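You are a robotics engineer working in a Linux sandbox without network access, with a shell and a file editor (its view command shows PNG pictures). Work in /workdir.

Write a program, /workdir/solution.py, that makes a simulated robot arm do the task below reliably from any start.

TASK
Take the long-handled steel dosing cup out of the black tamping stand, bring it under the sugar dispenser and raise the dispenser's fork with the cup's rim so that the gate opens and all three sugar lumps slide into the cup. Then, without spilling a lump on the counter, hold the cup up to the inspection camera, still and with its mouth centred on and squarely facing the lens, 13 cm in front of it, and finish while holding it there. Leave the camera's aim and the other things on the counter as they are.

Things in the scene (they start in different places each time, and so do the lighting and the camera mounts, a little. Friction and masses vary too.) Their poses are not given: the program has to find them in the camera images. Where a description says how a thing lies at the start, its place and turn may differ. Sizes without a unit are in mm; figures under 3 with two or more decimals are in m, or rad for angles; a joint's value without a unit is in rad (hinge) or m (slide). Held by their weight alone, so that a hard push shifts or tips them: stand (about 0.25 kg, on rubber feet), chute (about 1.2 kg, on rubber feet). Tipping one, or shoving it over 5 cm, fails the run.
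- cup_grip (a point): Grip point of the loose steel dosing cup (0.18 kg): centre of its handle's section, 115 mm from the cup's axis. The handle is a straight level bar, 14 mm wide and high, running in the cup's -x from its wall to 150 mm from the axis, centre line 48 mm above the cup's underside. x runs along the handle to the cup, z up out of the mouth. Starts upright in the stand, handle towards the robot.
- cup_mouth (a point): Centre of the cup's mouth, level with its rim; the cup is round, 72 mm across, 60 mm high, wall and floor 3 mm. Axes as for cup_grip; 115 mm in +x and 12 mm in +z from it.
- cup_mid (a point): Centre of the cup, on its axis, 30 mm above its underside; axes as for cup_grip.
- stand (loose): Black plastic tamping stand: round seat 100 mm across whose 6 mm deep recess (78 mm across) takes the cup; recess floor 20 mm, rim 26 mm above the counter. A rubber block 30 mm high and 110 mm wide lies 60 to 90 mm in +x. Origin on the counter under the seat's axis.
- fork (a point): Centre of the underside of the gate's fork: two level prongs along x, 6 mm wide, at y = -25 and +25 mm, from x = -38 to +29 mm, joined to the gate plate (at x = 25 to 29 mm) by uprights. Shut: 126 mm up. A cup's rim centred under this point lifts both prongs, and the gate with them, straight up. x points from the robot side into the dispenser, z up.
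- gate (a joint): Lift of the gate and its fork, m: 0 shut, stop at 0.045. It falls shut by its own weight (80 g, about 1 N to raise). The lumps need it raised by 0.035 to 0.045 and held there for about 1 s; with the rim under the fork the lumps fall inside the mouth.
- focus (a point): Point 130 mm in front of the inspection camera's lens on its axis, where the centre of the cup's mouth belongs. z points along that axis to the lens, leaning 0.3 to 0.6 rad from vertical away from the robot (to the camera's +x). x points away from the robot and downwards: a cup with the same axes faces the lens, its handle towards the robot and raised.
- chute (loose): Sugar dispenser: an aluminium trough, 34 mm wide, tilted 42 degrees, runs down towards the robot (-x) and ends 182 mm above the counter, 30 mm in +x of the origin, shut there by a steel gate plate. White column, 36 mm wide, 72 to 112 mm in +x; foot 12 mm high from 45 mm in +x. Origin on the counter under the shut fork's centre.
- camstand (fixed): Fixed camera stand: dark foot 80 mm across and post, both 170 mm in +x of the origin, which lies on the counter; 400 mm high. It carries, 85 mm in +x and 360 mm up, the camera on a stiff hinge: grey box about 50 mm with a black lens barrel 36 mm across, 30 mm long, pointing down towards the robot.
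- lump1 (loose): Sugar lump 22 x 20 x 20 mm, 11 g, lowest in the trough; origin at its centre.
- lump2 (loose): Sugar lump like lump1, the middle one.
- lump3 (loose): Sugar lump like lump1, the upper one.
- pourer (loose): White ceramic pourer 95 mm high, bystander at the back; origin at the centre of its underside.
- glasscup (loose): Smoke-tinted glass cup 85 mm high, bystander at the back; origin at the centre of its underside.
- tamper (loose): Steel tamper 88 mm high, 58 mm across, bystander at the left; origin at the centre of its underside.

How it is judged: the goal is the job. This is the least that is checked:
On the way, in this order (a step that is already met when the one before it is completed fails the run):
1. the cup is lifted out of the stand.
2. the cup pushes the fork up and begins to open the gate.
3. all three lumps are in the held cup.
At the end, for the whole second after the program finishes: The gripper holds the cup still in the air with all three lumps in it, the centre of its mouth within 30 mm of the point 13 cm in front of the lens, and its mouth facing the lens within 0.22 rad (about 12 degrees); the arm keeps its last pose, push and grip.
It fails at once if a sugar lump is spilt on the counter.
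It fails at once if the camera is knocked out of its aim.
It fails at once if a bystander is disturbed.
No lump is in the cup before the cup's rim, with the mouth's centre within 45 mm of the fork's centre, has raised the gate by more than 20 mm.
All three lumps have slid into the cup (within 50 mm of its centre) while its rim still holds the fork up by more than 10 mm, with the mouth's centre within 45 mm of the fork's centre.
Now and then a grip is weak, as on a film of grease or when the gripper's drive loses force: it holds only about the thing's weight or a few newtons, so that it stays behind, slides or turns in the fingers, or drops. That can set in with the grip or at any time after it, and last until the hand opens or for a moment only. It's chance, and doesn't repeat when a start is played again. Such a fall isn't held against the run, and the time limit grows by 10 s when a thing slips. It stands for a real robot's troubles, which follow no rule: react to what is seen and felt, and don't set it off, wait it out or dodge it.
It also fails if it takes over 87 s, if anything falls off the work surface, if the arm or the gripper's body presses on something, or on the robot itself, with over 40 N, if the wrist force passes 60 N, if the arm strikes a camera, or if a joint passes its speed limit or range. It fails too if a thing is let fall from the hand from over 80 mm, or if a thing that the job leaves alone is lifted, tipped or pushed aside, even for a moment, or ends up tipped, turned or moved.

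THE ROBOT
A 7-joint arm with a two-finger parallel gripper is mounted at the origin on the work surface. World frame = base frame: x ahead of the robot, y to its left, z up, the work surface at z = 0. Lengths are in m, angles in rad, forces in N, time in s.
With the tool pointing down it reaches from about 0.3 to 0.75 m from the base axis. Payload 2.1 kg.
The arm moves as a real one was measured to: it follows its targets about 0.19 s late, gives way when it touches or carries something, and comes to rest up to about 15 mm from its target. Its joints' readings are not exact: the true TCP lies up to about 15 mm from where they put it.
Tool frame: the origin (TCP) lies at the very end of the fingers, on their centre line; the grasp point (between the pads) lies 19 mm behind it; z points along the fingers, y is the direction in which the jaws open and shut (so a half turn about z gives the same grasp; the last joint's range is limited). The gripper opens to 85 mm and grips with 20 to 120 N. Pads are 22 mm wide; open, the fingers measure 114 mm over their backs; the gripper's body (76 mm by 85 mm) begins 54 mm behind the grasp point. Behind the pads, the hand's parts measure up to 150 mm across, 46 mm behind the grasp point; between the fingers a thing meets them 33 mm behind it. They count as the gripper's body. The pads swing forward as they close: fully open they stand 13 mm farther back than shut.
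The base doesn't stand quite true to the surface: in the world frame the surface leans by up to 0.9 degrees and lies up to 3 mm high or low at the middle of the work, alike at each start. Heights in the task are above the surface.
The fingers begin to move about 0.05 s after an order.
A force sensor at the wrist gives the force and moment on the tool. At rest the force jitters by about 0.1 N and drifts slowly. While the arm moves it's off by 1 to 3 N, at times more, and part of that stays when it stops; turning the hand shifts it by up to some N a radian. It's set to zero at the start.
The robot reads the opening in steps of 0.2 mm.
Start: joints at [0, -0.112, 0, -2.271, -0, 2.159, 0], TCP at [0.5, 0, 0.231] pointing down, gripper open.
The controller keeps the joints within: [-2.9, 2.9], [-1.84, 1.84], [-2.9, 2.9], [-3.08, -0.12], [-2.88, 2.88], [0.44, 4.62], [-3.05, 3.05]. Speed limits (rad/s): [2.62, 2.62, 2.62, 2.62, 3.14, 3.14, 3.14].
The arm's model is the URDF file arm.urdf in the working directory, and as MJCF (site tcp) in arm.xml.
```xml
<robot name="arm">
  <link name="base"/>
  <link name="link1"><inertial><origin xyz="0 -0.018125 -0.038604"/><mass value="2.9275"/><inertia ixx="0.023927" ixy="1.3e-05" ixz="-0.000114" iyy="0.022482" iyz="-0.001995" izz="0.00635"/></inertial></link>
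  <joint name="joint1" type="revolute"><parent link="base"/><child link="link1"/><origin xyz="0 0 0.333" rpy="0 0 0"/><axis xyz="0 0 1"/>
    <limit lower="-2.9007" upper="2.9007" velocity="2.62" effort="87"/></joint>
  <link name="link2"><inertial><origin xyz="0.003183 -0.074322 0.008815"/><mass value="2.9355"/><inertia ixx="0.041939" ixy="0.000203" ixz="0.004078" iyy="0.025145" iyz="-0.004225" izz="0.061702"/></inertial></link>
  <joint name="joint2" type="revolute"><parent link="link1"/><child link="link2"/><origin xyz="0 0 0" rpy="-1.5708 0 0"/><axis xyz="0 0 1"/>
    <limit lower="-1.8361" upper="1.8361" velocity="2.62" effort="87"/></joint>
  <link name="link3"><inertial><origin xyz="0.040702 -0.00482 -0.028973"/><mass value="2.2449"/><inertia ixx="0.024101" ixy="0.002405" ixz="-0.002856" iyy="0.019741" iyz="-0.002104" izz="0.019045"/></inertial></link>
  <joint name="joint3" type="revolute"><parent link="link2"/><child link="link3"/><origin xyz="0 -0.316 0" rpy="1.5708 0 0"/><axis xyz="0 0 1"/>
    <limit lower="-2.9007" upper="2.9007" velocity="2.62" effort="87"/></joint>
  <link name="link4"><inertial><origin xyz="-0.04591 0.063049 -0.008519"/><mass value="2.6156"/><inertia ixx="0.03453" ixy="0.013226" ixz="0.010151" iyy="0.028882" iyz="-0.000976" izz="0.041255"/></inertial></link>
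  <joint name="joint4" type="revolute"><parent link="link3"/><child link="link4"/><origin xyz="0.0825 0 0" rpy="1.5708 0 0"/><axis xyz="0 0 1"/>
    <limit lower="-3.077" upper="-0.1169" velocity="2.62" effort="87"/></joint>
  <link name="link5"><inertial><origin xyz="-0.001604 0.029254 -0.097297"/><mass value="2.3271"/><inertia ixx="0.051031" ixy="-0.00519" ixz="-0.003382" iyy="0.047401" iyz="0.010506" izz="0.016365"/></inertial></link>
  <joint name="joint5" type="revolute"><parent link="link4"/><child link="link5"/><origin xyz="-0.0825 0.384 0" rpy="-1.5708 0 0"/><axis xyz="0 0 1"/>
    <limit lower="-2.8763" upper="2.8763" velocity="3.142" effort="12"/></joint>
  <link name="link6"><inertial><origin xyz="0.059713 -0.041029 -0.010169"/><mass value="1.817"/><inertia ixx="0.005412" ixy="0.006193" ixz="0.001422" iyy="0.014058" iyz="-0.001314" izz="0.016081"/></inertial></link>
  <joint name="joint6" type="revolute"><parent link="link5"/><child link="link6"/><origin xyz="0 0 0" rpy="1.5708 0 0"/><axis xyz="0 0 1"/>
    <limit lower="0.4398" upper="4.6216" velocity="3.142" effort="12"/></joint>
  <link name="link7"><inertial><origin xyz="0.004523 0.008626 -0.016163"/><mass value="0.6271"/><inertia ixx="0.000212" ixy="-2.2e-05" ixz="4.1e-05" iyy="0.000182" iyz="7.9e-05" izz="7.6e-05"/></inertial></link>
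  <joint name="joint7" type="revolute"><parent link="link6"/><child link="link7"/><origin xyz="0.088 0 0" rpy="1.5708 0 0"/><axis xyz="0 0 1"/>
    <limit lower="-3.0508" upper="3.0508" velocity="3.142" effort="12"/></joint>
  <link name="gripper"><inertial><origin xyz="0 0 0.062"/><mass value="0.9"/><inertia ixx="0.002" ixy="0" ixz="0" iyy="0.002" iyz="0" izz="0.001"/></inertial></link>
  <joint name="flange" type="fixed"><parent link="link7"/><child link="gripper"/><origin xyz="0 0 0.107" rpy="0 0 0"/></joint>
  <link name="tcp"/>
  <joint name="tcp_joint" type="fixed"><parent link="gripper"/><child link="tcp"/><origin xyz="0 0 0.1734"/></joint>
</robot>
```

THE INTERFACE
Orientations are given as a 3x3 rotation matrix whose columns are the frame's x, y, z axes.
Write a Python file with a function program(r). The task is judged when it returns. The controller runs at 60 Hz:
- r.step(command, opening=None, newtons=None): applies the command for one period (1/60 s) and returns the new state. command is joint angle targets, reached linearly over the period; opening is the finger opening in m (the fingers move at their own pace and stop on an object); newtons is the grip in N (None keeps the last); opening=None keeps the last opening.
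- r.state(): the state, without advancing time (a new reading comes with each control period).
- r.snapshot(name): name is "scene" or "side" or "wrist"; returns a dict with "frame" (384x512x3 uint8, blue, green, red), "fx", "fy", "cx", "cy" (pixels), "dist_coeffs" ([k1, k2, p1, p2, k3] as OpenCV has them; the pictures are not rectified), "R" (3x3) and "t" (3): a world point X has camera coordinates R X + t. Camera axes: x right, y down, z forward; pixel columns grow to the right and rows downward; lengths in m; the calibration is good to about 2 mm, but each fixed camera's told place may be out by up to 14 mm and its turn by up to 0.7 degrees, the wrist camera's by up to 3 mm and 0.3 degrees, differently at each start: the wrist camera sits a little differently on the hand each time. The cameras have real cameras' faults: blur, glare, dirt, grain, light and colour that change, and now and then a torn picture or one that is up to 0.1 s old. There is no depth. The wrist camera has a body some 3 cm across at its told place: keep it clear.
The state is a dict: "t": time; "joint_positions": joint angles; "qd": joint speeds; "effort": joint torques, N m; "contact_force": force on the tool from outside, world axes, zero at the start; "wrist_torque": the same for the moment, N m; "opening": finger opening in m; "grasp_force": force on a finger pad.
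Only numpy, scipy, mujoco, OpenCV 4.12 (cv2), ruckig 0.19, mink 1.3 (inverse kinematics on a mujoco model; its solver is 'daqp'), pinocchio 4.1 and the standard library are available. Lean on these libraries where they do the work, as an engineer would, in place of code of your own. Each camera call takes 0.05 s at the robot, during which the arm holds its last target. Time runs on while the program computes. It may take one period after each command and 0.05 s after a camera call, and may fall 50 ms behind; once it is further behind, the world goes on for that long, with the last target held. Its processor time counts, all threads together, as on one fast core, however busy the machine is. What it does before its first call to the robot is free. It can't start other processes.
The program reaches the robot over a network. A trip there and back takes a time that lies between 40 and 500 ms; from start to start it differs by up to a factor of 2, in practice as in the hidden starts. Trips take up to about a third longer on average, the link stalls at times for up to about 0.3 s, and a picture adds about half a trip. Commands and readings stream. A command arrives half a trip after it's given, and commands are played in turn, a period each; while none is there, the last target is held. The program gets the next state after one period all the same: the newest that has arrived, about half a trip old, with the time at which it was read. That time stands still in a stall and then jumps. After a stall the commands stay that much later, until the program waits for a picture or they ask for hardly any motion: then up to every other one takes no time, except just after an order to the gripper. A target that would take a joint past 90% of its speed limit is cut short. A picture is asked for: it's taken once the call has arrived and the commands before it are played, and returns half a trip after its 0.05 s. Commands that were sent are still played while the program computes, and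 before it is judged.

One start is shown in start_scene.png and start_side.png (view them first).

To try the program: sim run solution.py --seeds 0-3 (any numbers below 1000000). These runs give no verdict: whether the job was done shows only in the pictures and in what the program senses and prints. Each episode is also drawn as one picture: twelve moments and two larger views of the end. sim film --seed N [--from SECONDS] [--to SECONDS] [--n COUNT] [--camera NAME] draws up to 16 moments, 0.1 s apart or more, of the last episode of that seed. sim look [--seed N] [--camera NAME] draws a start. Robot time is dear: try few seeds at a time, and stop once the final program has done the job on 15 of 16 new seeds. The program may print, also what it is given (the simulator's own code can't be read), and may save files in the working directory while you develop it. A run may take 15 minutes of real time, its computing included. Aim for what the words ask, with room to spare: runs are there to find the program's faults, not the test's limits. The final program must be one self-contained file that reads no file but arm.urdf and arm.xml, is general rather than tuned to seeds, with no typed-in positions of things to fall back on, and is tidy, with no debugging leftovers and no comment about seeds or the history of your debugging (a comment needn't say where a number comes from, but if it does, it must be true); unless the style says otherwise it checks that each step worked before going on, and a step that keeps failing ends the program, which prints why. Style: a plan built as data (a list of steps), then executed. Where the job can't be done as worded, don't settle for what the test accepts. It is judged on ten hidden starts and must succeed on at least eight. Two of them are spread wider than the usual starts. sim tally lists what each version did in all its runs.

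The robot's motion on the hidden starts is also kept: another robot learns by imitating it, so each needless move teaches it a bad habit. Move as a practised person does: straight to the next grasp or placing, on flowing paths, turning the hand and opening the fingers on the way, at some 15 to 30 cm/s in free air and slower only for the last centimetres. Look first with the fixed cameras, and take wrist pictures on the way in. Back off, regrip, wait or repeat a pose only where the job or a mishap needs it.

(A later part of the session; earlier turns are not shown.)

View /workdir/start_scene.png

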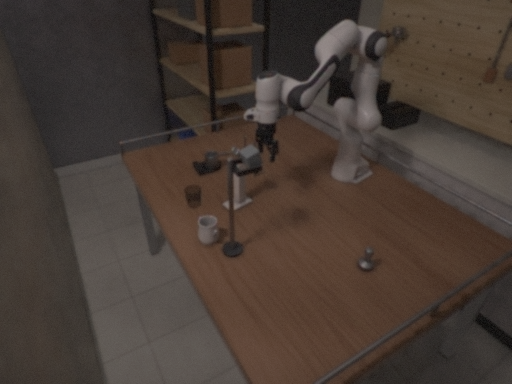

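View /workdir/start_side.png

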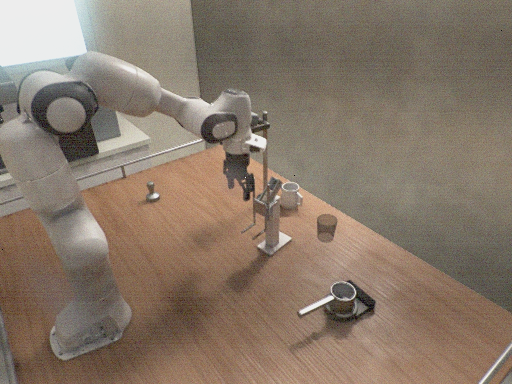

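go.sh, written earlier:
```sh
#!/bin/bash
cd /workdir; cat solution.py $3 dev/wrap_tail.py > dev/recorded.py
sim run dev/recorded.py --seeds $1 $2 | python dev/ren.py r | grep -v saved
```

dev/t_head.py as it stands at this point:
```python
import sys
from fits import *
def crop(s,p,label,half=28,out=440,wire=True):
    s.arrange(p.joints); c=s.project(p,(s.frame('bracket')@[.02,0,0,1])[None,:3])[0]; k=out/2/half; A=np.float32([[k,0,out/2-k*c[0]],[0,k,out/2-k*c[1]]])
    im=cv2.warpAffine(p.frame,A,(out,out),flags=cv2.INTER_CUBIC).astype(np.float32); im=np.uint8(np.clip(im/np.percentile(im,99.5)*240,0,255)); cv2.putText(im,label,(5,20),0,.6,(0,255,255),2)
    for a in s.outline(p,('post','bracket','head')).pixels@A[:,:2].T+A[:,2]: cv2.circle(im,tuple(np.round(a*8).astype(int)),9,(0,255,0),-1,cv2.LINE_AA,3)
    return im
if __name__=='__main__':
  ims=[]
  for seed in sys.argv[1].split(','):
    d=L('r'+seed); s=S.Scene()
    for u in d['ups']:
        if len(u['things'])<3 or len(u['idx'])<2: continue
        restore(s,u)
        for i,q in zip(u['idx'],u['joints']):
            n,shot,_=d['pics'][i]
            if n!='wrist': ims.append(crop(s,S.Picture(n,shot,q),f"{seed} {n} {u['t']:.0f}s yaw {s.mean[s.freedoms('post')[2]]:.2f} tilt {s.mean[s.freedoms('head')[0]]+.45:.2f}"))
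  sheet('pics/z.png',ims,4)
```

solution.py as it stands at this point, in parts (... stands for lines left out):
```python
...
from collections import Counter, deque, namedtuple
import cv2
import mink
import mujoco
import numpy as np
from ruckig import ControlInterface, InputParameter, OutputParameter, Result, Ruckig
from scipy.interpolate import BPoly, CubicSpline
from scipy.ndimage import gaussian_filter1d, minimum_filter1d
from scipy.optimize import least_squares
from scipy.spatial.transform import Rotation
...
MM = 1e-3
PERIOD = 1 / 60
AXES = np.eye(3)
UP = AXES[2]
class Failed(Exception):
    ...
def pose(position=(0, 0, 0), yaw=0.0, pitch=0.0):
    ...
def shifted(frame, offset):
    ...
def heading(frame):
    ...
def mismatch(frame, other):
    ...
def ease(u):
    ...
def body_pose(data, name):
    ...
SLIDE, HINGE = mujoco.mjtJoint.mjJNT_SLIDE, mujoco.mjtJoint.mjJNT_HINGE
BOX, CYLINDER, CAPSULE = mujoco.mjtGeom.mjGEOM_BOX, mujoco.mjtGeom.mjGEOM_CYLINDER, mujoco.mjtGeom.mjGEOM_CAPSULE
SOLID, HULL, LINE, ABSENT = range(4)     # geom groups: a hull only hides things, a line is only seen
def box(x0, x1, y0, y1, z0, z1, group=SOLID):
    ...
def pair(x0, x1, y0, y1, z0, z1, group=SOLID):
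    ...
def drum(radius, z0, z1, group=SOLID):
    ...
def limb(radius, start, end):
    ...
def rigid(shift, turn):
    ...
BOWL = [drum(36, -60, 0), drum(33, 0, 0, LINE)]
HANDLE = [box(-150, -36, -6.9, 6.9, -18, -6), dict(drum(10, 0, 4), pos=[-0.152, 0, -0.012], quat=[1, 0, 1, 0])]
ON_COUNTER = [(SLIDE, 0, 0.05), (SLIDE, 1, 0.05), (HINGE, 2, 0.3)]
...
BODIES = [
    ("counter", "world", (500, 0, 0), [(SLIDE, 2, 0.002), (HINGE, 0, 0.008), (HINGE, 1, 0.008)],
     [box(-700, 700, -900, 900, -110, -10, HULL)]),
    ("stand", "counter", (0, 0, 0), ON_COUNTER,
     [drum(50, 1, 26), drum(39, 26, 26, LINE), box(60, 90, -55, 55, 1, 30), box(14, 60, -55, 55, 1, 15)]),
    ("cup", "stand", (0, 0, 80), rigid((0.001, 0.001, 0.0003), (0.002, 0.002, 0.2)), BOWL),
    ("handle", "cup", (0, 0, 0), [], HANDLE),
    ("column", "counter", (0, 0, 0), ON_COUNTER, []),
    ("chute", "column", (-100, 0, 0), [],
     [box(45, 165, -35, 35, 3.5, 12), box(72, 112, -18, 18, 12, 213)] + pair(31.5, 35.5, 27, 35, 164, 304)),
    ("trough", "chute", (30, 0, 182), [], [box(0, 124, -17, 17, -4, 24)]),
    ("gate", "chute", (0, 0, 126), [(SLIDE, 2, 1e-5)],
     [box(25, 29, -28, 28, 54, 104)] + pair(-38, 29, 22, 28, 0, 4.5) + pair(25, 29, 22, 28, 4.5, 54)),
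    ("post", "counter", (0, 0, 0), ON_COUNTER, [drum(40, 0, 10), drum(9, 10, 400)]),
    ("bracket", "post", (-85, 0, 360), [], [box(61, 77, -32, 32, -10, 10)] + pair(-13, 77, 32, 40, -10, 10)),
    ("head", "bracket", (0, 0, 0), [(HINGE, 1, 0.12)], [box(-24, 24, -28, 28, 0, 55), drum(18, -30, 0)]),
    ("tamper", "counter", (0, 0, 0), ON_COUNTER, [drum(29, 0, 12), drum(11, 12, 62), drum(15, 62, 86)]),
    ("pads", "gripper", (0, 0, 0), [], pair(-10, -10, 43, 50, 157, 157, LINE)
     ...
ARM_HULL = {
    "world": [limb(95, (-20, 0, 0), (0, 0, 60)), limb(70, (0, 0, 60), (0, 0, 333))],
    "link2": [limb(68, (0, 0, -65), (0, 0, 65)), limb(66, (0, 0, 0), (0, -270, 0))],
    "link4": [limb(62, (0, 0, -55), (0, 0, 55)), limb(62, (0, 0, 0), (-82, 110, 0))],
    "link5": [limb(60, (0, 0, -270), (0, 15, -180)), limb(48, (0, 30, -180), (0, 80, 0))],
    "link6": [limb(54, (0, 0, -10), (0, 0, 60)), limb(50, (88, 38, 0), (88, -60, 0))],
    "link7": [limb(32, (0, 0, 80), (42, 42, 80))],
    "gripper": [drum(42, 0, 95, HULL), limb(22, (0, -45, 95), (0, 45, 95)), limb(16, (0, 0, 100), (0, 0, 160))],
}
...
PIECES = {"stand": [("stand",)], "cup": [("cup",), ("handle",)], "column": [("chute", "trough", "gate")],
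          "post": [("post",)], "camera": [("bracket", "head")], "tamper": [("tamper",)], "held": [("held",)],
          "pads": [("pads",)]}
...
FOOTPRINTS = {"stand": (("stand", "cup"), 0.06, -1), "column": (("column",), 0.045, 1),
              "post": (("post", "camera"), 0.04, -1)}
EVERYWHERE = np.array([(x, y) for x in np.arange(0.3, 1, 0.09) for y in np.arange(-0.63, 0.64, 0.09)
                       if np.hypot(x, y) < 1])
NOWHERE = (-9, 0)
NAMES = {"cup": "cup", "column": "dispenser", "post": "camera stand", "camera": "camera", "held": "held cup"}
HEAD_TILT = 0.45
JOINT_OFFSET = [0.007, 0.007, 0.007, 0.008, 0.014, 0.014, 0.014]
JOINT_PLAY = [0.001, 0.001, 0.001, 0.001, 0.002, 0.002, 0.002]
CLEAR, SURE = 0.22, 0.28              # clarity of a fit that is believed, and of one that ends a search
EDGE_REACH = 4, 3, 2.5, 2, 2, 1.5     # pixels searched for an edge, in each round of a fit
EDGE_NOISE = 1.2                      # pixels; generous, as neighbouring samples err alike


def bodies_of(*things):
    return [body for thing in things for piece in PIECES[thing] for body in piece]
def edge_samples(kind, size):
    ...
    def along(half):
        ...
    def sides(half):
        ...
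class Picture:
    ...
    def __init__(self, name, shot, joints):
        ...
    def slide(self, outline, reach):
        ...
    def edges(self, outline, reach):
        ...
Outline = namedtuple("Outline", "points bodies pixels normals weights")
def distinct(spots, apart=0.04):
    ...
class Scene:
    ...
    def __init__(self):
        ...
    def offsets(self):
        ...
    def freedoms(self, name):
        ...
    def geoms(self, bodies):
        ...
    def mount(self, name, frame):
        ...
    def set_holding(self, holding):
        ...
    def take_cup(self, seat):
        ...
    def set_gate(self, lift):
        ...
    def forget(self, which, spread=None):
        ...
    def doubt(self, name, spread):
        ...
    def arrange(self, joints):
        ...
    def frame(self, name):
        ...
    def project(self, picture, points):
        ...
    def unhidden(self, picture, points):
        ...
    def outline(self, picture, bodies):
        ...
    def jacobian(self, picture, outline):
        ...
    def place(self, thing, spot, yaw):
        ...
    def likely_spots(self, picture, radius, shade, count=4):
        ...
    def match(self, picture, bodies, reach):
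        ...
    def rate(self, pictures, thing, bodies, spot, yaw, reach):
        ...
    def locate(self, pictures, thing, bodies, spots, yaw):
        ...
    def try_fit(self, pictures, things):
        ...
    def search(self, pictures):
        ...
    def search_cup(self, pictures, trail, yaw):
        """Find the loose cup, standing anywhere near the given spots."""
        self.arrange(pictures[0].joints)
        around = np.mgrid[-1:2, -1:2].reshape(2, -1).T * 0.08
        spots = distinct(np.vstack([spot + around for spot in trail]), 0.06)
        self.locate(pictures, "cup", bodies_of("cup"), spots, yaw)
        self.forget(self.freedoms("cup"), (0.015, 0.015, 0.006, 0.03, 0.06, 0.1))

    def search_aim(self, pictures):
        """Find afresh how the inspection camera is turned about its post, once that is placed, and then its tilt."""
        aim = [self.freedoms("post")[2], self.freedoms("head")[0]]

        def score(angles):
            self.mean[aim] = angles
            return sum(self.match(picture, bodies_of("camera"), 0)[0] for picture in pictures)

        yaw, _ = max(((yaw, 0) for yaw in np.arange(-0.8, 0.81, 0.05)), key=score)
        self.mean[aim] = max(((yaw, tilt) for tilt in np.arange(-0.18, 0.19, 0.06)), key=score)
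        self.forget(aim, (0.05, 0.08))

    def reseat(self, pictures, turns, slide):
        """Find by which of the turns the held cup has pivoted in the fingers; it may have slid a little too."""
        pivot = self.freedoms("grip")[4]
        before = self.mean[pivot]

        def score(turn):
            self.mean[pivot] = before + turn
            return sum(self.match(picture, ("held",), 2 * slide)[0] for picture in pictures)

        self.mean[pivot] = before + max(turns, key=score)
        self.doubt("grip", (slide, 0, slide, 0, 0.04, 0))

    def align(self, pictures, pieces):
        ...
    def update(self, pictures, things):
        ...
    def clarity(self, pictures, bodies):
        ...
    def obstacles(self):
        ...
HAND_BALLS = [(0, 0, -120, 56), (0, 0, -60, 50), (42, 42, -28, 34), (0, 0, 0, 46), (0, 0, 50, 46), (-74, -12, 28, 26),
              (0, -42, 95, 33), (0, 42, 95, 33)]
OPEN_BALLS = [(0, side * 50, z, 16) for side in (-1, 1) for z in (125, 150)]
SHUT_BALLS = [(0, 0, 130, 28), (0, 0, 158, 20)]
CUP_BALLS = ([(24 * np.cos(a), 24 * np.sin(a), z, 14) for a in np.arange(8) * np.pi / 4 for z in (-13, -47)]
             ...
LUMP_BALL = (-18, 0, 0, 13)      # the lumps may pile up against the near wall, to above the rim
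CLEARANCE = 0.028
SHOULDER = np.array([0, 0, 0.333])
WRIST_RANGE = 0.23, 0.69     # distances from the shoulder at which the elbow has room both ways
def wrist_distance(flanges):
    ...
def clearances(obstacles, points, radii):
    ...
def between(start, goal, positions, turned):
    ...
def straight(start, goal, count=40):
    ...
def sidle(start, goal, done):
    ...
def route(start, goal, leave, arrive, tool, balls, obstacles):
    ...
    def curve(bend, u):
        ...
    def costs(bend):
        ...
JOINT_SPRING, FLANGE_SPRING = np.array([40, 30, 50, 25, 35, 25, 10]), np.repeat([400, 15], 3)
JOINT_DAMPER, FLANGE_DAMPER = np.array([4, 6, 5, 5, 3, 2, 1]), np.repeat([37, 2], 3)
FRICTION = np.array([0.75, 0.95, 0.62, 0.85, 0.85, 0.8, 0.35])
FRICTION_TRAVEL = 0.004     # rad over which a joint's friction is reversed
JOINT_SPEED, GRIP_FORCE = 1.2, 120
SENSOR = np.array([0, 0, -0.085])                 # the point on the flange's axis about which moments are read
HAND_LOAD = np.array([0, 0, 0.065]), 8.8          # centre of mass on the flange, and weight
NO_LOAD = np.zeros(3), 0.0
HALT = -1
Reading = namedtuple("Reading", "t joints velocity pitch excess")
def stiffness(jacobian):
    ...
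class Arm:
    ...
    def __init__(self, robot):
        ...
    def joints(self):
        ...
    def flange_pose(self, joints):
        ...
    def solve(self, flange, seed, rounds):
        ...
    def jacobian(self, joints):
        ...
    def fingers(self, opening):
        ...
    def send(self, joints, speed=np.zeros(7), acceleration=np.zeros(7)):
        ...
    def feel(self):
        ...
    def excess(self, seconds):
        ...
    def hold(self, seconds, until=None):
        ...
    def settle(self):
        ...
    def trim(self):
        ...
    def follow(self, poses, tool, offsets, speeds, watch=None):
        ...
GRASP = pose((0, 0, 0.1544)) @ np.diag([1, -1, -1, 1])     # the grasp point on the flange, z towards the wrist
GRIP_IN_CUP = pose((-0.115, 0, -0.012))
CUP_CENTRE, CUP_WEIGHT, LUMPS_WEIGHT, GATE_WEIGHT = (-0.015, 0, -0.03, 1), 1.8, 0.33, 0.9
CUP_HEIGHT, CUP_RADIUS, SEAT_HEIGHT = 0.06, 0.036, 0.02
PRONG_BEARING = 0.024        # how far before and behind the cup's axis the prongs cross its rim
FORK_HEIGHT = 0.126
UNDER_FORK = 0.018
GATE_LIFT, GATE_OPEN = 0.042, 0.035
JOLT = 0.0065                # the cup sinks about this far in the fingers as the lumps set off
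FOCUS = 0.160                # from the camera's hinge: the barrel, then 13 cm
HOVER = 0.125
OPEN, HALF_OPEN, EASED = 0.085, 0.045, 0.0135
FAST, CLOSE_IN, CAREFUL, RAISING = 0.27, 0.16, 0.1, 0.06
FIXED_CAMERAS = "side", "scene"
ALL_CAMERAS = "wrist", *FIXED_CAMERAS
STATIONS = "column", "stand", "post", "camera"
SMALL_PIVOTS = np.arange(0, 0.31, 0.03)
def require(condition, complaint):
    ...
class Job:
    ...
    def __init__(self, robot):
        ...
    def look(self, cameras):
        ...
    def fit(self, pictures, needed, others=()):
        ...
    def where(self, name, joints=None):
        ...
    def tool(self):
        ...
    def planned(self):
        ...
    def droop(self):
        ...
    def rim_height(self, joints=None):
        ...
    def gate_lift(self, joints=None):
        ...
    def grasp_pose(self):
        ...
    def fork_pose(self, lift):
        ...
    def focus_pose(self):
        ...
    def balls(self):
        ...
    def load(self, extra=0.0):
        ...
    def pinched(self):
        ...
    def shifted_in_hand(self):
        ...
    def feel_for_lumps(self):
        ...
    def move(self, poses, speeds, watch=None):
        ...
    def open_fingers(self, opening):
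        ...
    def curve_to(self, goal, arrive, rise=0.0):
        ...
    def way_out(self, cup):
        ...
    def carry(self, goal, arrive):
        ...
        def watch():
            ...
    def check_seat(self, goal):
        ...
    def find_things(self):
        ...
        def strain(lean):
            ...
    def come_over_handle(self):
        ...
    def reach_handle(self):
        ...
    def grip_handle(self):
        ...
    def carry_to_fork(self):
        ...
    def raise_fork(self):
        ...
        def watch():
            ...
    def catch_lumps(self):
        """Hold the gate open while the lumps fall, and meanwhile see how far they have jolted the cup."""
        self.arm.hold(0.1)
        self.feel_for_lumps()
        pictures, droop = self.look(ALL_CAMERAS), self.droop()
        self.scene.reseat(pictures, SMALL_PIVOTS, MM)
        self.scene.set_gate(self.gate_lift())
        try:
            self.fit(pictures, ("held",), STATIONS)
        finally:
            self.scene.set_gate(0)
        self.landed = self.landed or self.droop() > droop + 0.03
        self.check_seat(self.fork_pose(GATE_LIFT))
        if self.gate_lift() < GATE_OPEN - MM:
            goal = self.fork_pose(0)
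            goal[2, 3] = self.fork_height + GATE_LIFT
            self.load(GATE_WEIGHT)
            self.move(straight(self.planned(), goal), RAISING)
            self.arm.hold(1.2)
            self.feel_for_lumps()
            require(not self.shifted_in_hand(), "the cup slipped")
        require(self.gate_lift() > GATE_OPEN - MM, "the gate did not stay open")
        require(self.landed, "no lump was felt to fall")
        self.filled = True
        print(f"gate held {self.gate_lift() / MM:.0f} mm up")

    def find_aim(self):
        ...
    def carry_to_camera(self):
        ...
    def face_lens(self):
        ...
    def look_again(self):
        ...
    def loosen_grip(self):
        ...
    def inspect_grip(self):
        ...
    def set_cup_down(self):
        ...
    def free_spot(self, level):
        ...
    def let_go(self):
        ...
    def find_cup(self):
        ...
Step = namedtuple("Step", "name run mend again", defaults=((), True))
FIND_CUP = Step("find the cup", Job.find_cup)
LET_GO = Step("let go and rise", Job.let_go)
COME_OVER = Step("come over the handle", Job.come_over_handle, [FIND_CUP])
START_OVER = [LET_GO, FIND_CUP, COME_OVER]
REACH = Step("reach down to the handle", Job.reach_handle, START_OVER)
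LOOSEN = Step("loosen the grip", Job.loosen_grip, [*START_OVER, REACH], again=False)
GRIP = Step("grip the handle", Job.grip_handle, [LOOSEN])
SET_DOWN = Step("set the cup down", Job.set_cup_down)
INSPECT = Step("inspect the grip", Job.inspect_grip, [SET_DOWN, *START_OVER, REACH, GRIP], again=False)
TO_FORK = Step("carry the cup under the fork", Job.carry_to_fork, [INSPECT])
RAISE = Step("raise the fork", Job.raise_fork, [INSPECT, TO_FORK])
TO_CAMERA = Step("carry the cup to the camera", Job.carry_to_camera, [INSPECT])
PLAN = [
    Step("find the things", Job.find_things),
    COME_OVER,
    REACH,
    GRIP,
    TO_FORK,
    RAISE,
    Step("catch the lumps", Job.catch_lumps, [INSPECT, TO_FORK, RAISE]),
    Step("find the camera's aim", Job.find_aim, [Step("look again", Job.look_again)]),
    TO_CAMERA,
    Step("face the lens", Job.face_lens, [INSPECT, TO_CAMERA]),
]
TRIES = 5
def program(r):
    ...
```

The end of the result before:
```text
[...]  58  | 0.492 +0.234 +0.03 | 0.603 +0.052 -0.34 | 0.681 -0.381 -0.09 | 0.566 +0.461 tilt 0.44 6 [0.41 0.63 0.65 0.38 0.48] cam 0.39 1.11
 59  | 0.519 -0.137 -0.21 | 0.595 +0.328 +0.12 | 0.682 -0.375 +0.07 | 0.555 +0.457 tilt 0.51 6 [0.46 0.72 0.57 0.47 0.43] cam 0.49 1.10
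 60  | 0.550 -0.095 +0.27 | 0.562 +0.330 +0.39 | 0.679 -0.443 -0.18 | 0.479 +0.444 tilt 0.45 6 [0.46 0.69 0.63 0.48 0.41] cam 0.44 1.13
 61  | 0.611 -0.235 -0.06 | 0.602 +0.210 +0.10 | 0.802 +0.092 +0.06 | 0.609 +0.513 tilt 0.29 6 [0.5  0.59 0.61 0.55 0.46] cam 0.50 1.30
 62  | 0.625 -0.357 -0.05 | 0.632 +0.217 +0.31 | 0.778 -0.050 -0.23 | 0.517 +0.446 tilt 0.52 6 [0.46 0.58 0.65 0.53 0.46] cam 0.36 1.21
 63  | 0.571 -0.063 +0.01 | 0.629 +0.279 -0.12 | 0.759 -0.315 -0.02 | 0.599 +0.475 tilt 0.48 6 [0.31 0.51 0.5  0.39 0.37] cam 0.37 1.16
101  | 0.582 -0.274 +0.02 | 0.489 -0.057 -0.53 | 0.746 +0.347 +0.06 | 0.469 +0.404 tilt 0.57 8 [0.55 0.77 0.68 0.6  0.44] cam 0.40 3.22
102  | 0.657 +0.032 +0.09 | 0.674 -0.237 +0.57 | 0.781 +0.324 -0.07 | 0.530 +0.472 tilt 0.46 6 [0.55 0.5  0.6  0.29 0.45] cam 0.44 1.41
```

```bash
cd /workdir && export OMP_NUM_THREADS=1 OPENBLAS_NUM_THREADS=1; python - <<'E'
s=open('solution.py').read()
a=s.index("    def search_aim(self"); b=s.index("    def reseat(")
s=s[:a]+'''    def search_aim(self, pictures):
        """Find afresh how the inspection camera is turned about its post, once that is placed."""
        turn, tilt = self.freedoms("post")[2], self.freedoms("head")[0]

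        def score(yaw):
            self.mean[turn] = yaw
            return sum(self.match(picture, bodies_of("camera"), 0)[0] for picture in pictures)

        self.mean[turn] = max(np.arange(-0.8, 0.81, 0.04), key=score)
        self.forget([turn, tilt], (0.05, 0.1))

'''+s[b:]
open('solution.py','w').write(s)
s=open('dev/t_head.py').read()
s=s[:s.index("    for u in d['ups']:")]+'''    print(seed,[(round(u['t']),round(u['mean'][s.freedoms('post')[2]],3),round(u['mean'][s.freedoms('head')[0]]+.45,3),round(u['out'].get('camera',0),2)) for u in d['ups'] if 'camera' in u['things']])
    last=d['ups'][-1]; restore(s,last); u=[u for u in d['ups'] if len(u['idx'])==6][-1]
    for i,q in list(zip(u['idx'],u['joints']))[2:]:
        n,shot,_=d['pics'][i]; ims.append(crop(s,S.Picture(n,shot,q),f"{seed} {n} yaw {s.mean[s.freedoms('post')[2]]:.2f} tilt {s.mean[s.freedoms('head')[0]]+.45:.2f}"))
  sheet('pics/z.png',ims,4)
'''
open('dev/t_head.py','w').write(s)
E
for s in 45 21 25 15; do dev/go.sh $s "" | grep -v "peaks\|drawn\|run$\|printed"; done; python dev/t_head.py 45,21,25,15 | sed 's/np.float64//g'
```

View /workdir/pics/z.png

```text
seed 45: ran (16.28 s, 1.92 s of it while the program computed)
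    gate held 38 mm up
    holding the cup 3 mm and 0.01 rad from the camera's focus, as seen
    end t 14.8833
seed 21: ran (17.29 s, 1.88 s of it while the program computed)
    gate held 38 mm up
    holding the cup 3 mm and 0.01 rad from the camera's focus, as seen
    end t 15.825
seed 25: ran (17.07 s, 1.88 s of it while the program computed)
    gate held 34 mm up
    holding the cup 2 mm and 0.00 rad from the camera's focus, as seen
    end t 15.6333
seed 15: ran (19.33 s, 1.83 s of it while the program computed)
    gate held 36 mm up
    holding the cup 3 mm and 0.01 rad from the camera's focus, as seen
    end t 17.8583
45 [(1, (0.183), (0.471), (0.36)), (2, (0.144), (0.479), (0.37)), (4, (0.145), (0.475), (0.0)), (11, (0.135), (0.503), (0.41)), (11, (0.13), (0.528), (0.43)), (15, (0.129), (0.529), (0.39))]
21 [(1, (-0.49), (0.478), (0.13)), (2, (0.031), (0.379), (0.14)), (4, (0.037), (0.368), (0.0)), (12, (0.056), (0.347), (0.33)), (12, (0.069), (0.333), (0.3)), (16, (0.07), (0.331), (0.33))]
25 [(1, (0.14), (0.499), (0.3)), (2, (0.128), (0.472), (0.3)), (4, (0.132), (0.478), (0.0)), (11, (0.138), (0.486), (0.37)), (12, (0.142), (0.484), (0.37)), (16, (0.141), (0.485), (0.42))]
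15 [(2, (0.148), (0.556), (0.28)), (2, (0.148), (0.562), (0.26)), (5, (0.14), (0.569), (0.0)), (14, (0.136), (0.582), (0.31)), (14, (0.13), (0.594), (0.32)), (18, (0.13), (0.593), (0.35))]
```

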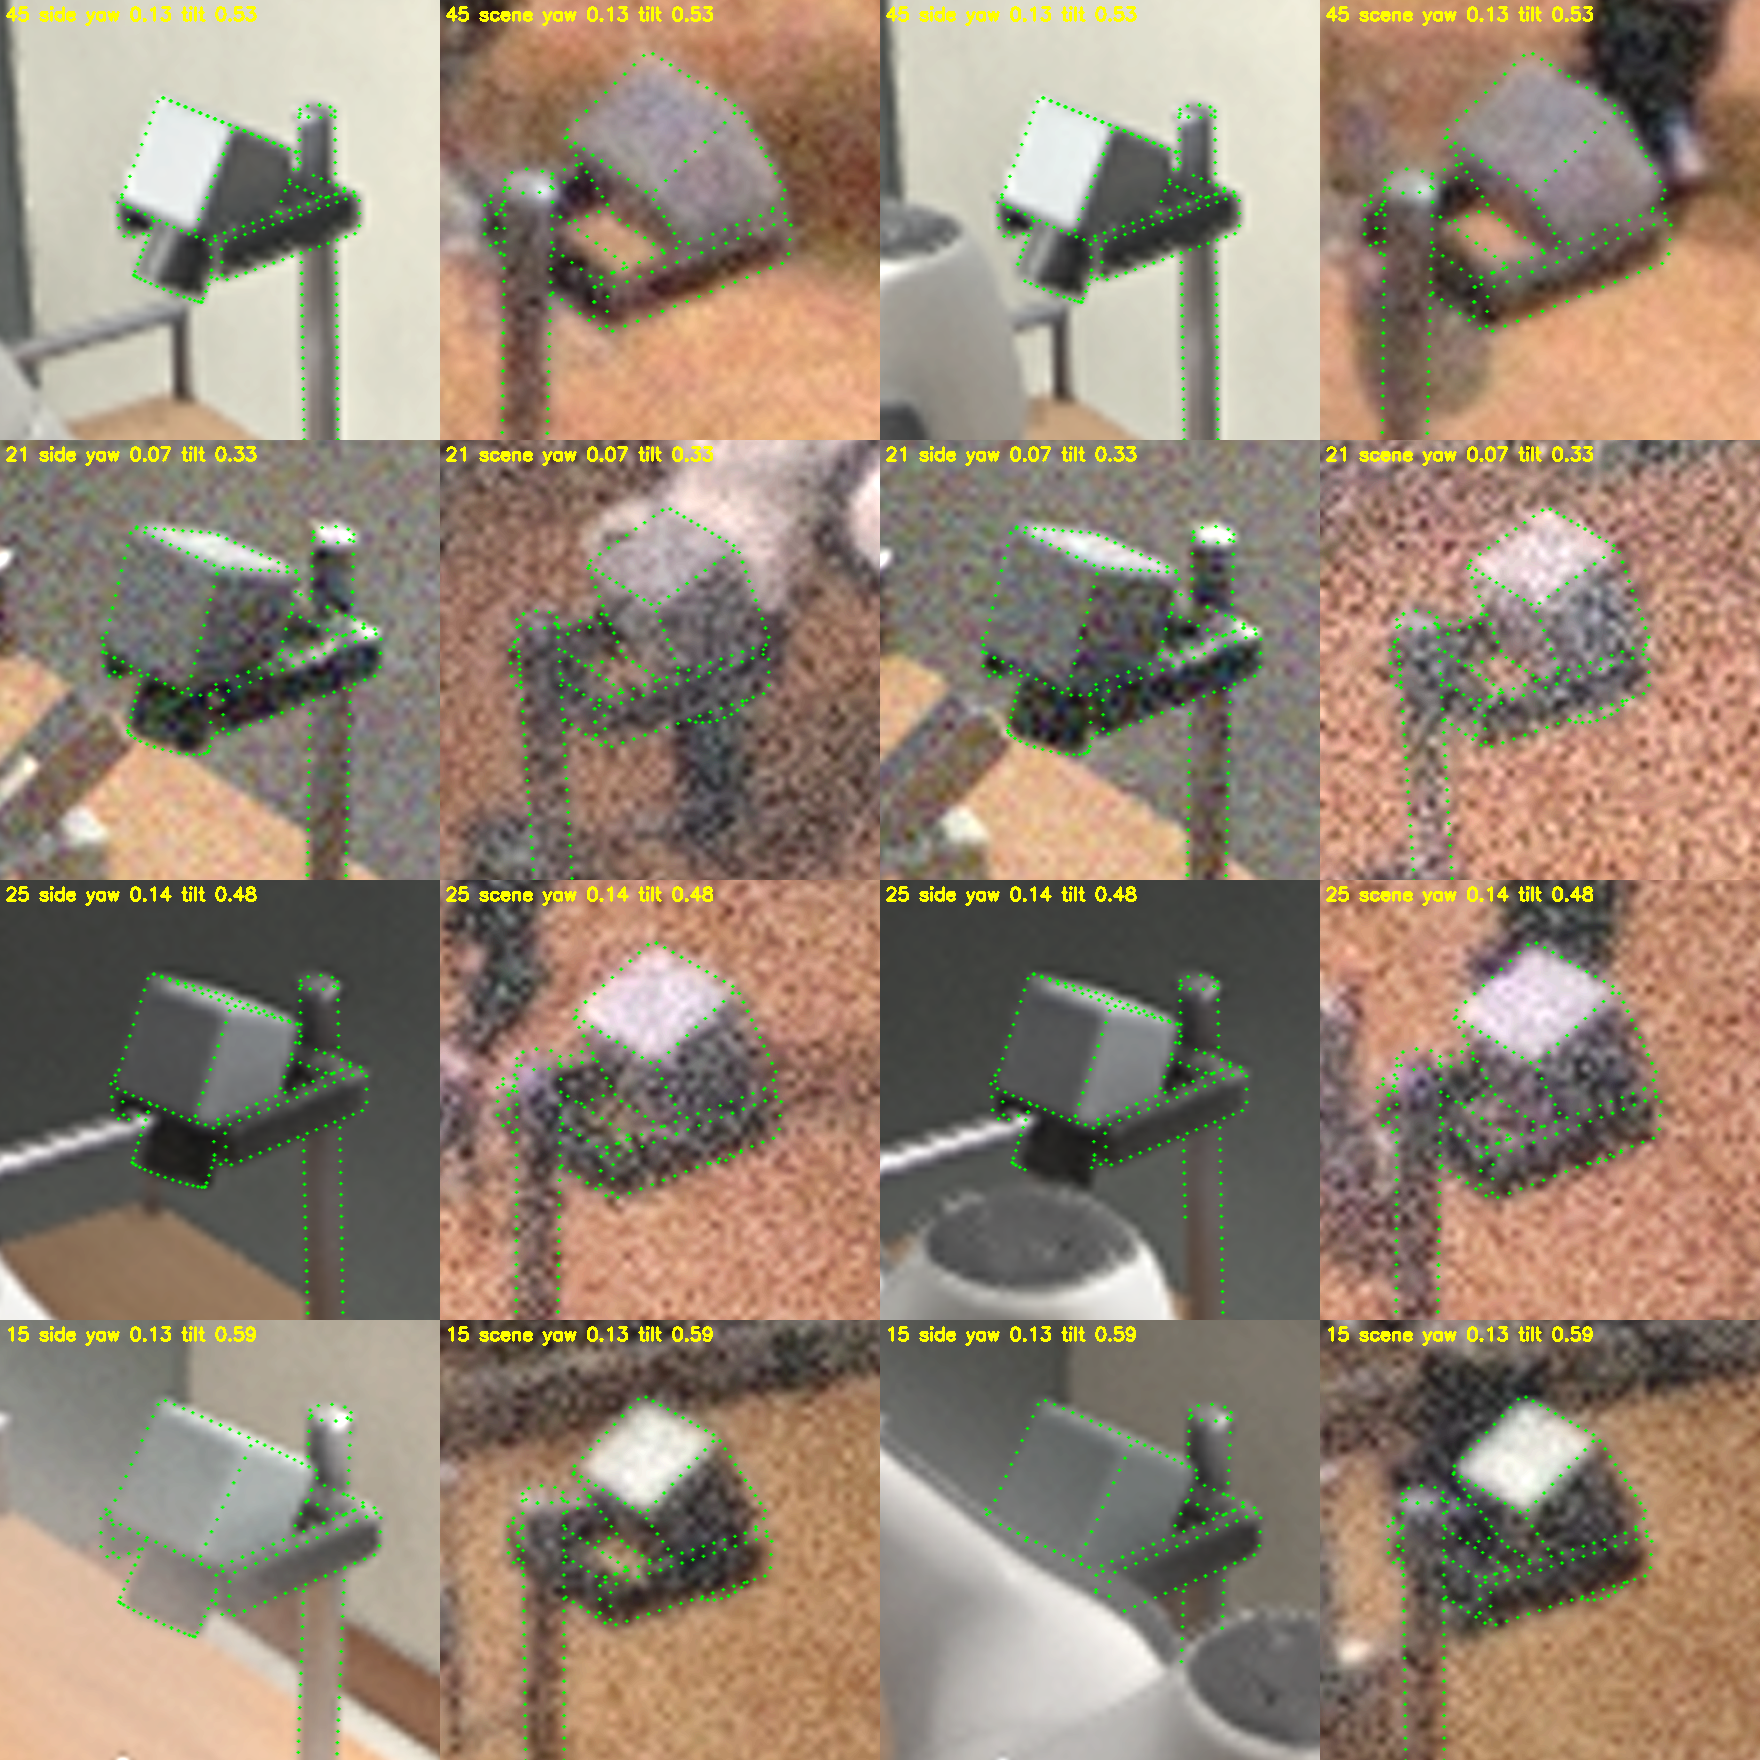

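```bash
cd /workdir && export OMP_NUM_THREADS=1 OPENBLAS_NUM_THREADS=1; python - <<'E'
s=open('solution.py').read()
def rep(a,b,n=1):
    global s
    assert s.count(a)==n,(a,s.count(a)); s=s.replace(a,b)
rep("JOLT = 0.0065                #","JOLT = 0.008                 #")
rep("CLEAR, SURE = 0.22, 0.28              #","CLEAR, SURE = 0.2, 0.28               #")
rep("self.gate_lift() < GATE_OPEN - MM","self.gate_lift() < GATE_OPEN")
rep("self.gate_lift() > GATE_OPEN - MM","self.gate_lift() >= GATE_OPEN")
open('solution.py','w').write(s)
E
awk 'length>120{print FILENAME": "FNR}' solution.py; python - <<'E'
import ast,re
src=open('/workdir/solution.py').read(); t=ast.parse(src)
names=[n.id for st in t.body if isinstance(st,ast.Assign) for tg in st.targets for n in ast.walk(tg) if isinstance(n,ast.Name)]+[n.name for n in ast.walk(t) if isinstance(n,ast.FunctionDef)]+[a.asname or a.name for st in t.body if isinstance(st,(ast.Import,ast.ImportFrom)) for a in st.names]
print([n for n in names if len(re.findall(r'\b'+n+r'\b',src))<2])
E
cp solution.py dev/final_candidate.py; sim run solution.py --seeds 200-203; sim film --seed 200 --from 99 --n 1 --camera scene; python -c "
import cv2,glob;f=sorted(glob.glob('pics/part_*_200.png'));print(f,[cv2.imread(x).shape for x in f])"
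```

```text
['program']
seed 200: ran (19.04 s, 2.02 s of it while the program computed)
  peaks (forces smoothed over 0.04 s; joint_speed as a share of its limit): {'wrist_N': 3.7, 'joint_speed': 0.31}
  printed:
    gate held 38 mm up
    holding the cup 3 mm and 0.01 rad from the camera's focus, as seen
seed 201: ran (19.62 s, 2.73 s of it while the program computed)
  peaks (forces smoothed over 0.04 s; joint_speed as a share of its limit): {'wrist_N': 3.37, 'joint_speed': 0.39}
  printed:
    8.0 s, carry the cup under the fork: the cup slipped
    gate held 42 mm up
    holding the cup 2 mm and 0.01 rad from the camera's focus, as seen
seed 202: ran (15.68 s, 1.57 s of it while the program computed)
  peaks (forces smoothed over 0.04 s; joint_speed as a share of its limit): {'wrist_N': 2.83, 'joint_speed': 0.39}
  printed:
    gate held 41 mm up
    holding the cup 1 mm and 0.01 rad from the camera's focus, as seen
seed 203: ran (17.12 s, 2.19 s of it while the program computed)
  peaks (forces smoothed over 0.04 s; joint_speed as a share of its limit): {'wrist_N': 3.3, 'joint_speed': 0.34}
  printed:
    gate held 39 mm up
    holding the cup 3 mm and 0.01 rad from the camera's focus, as seen
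seed 200 drawn, picture: /workdir/pics/film_110_200.png
seed 201 drawn, picture: /workdir/pics/film_110_201.png
seed 202 drawn, picture: /workdir/pics/film_110_202.png
seed 203 drawn, picture: /workdir/pics/film_110_203.png
4 run
picture: /workdir/pics/part_3_200.png
['pics/part_3_200.png'] [(450, 1200, 3)]
```

View /workdir/pics/part_3_200.png

View /workdir/pics/film_110_201.png

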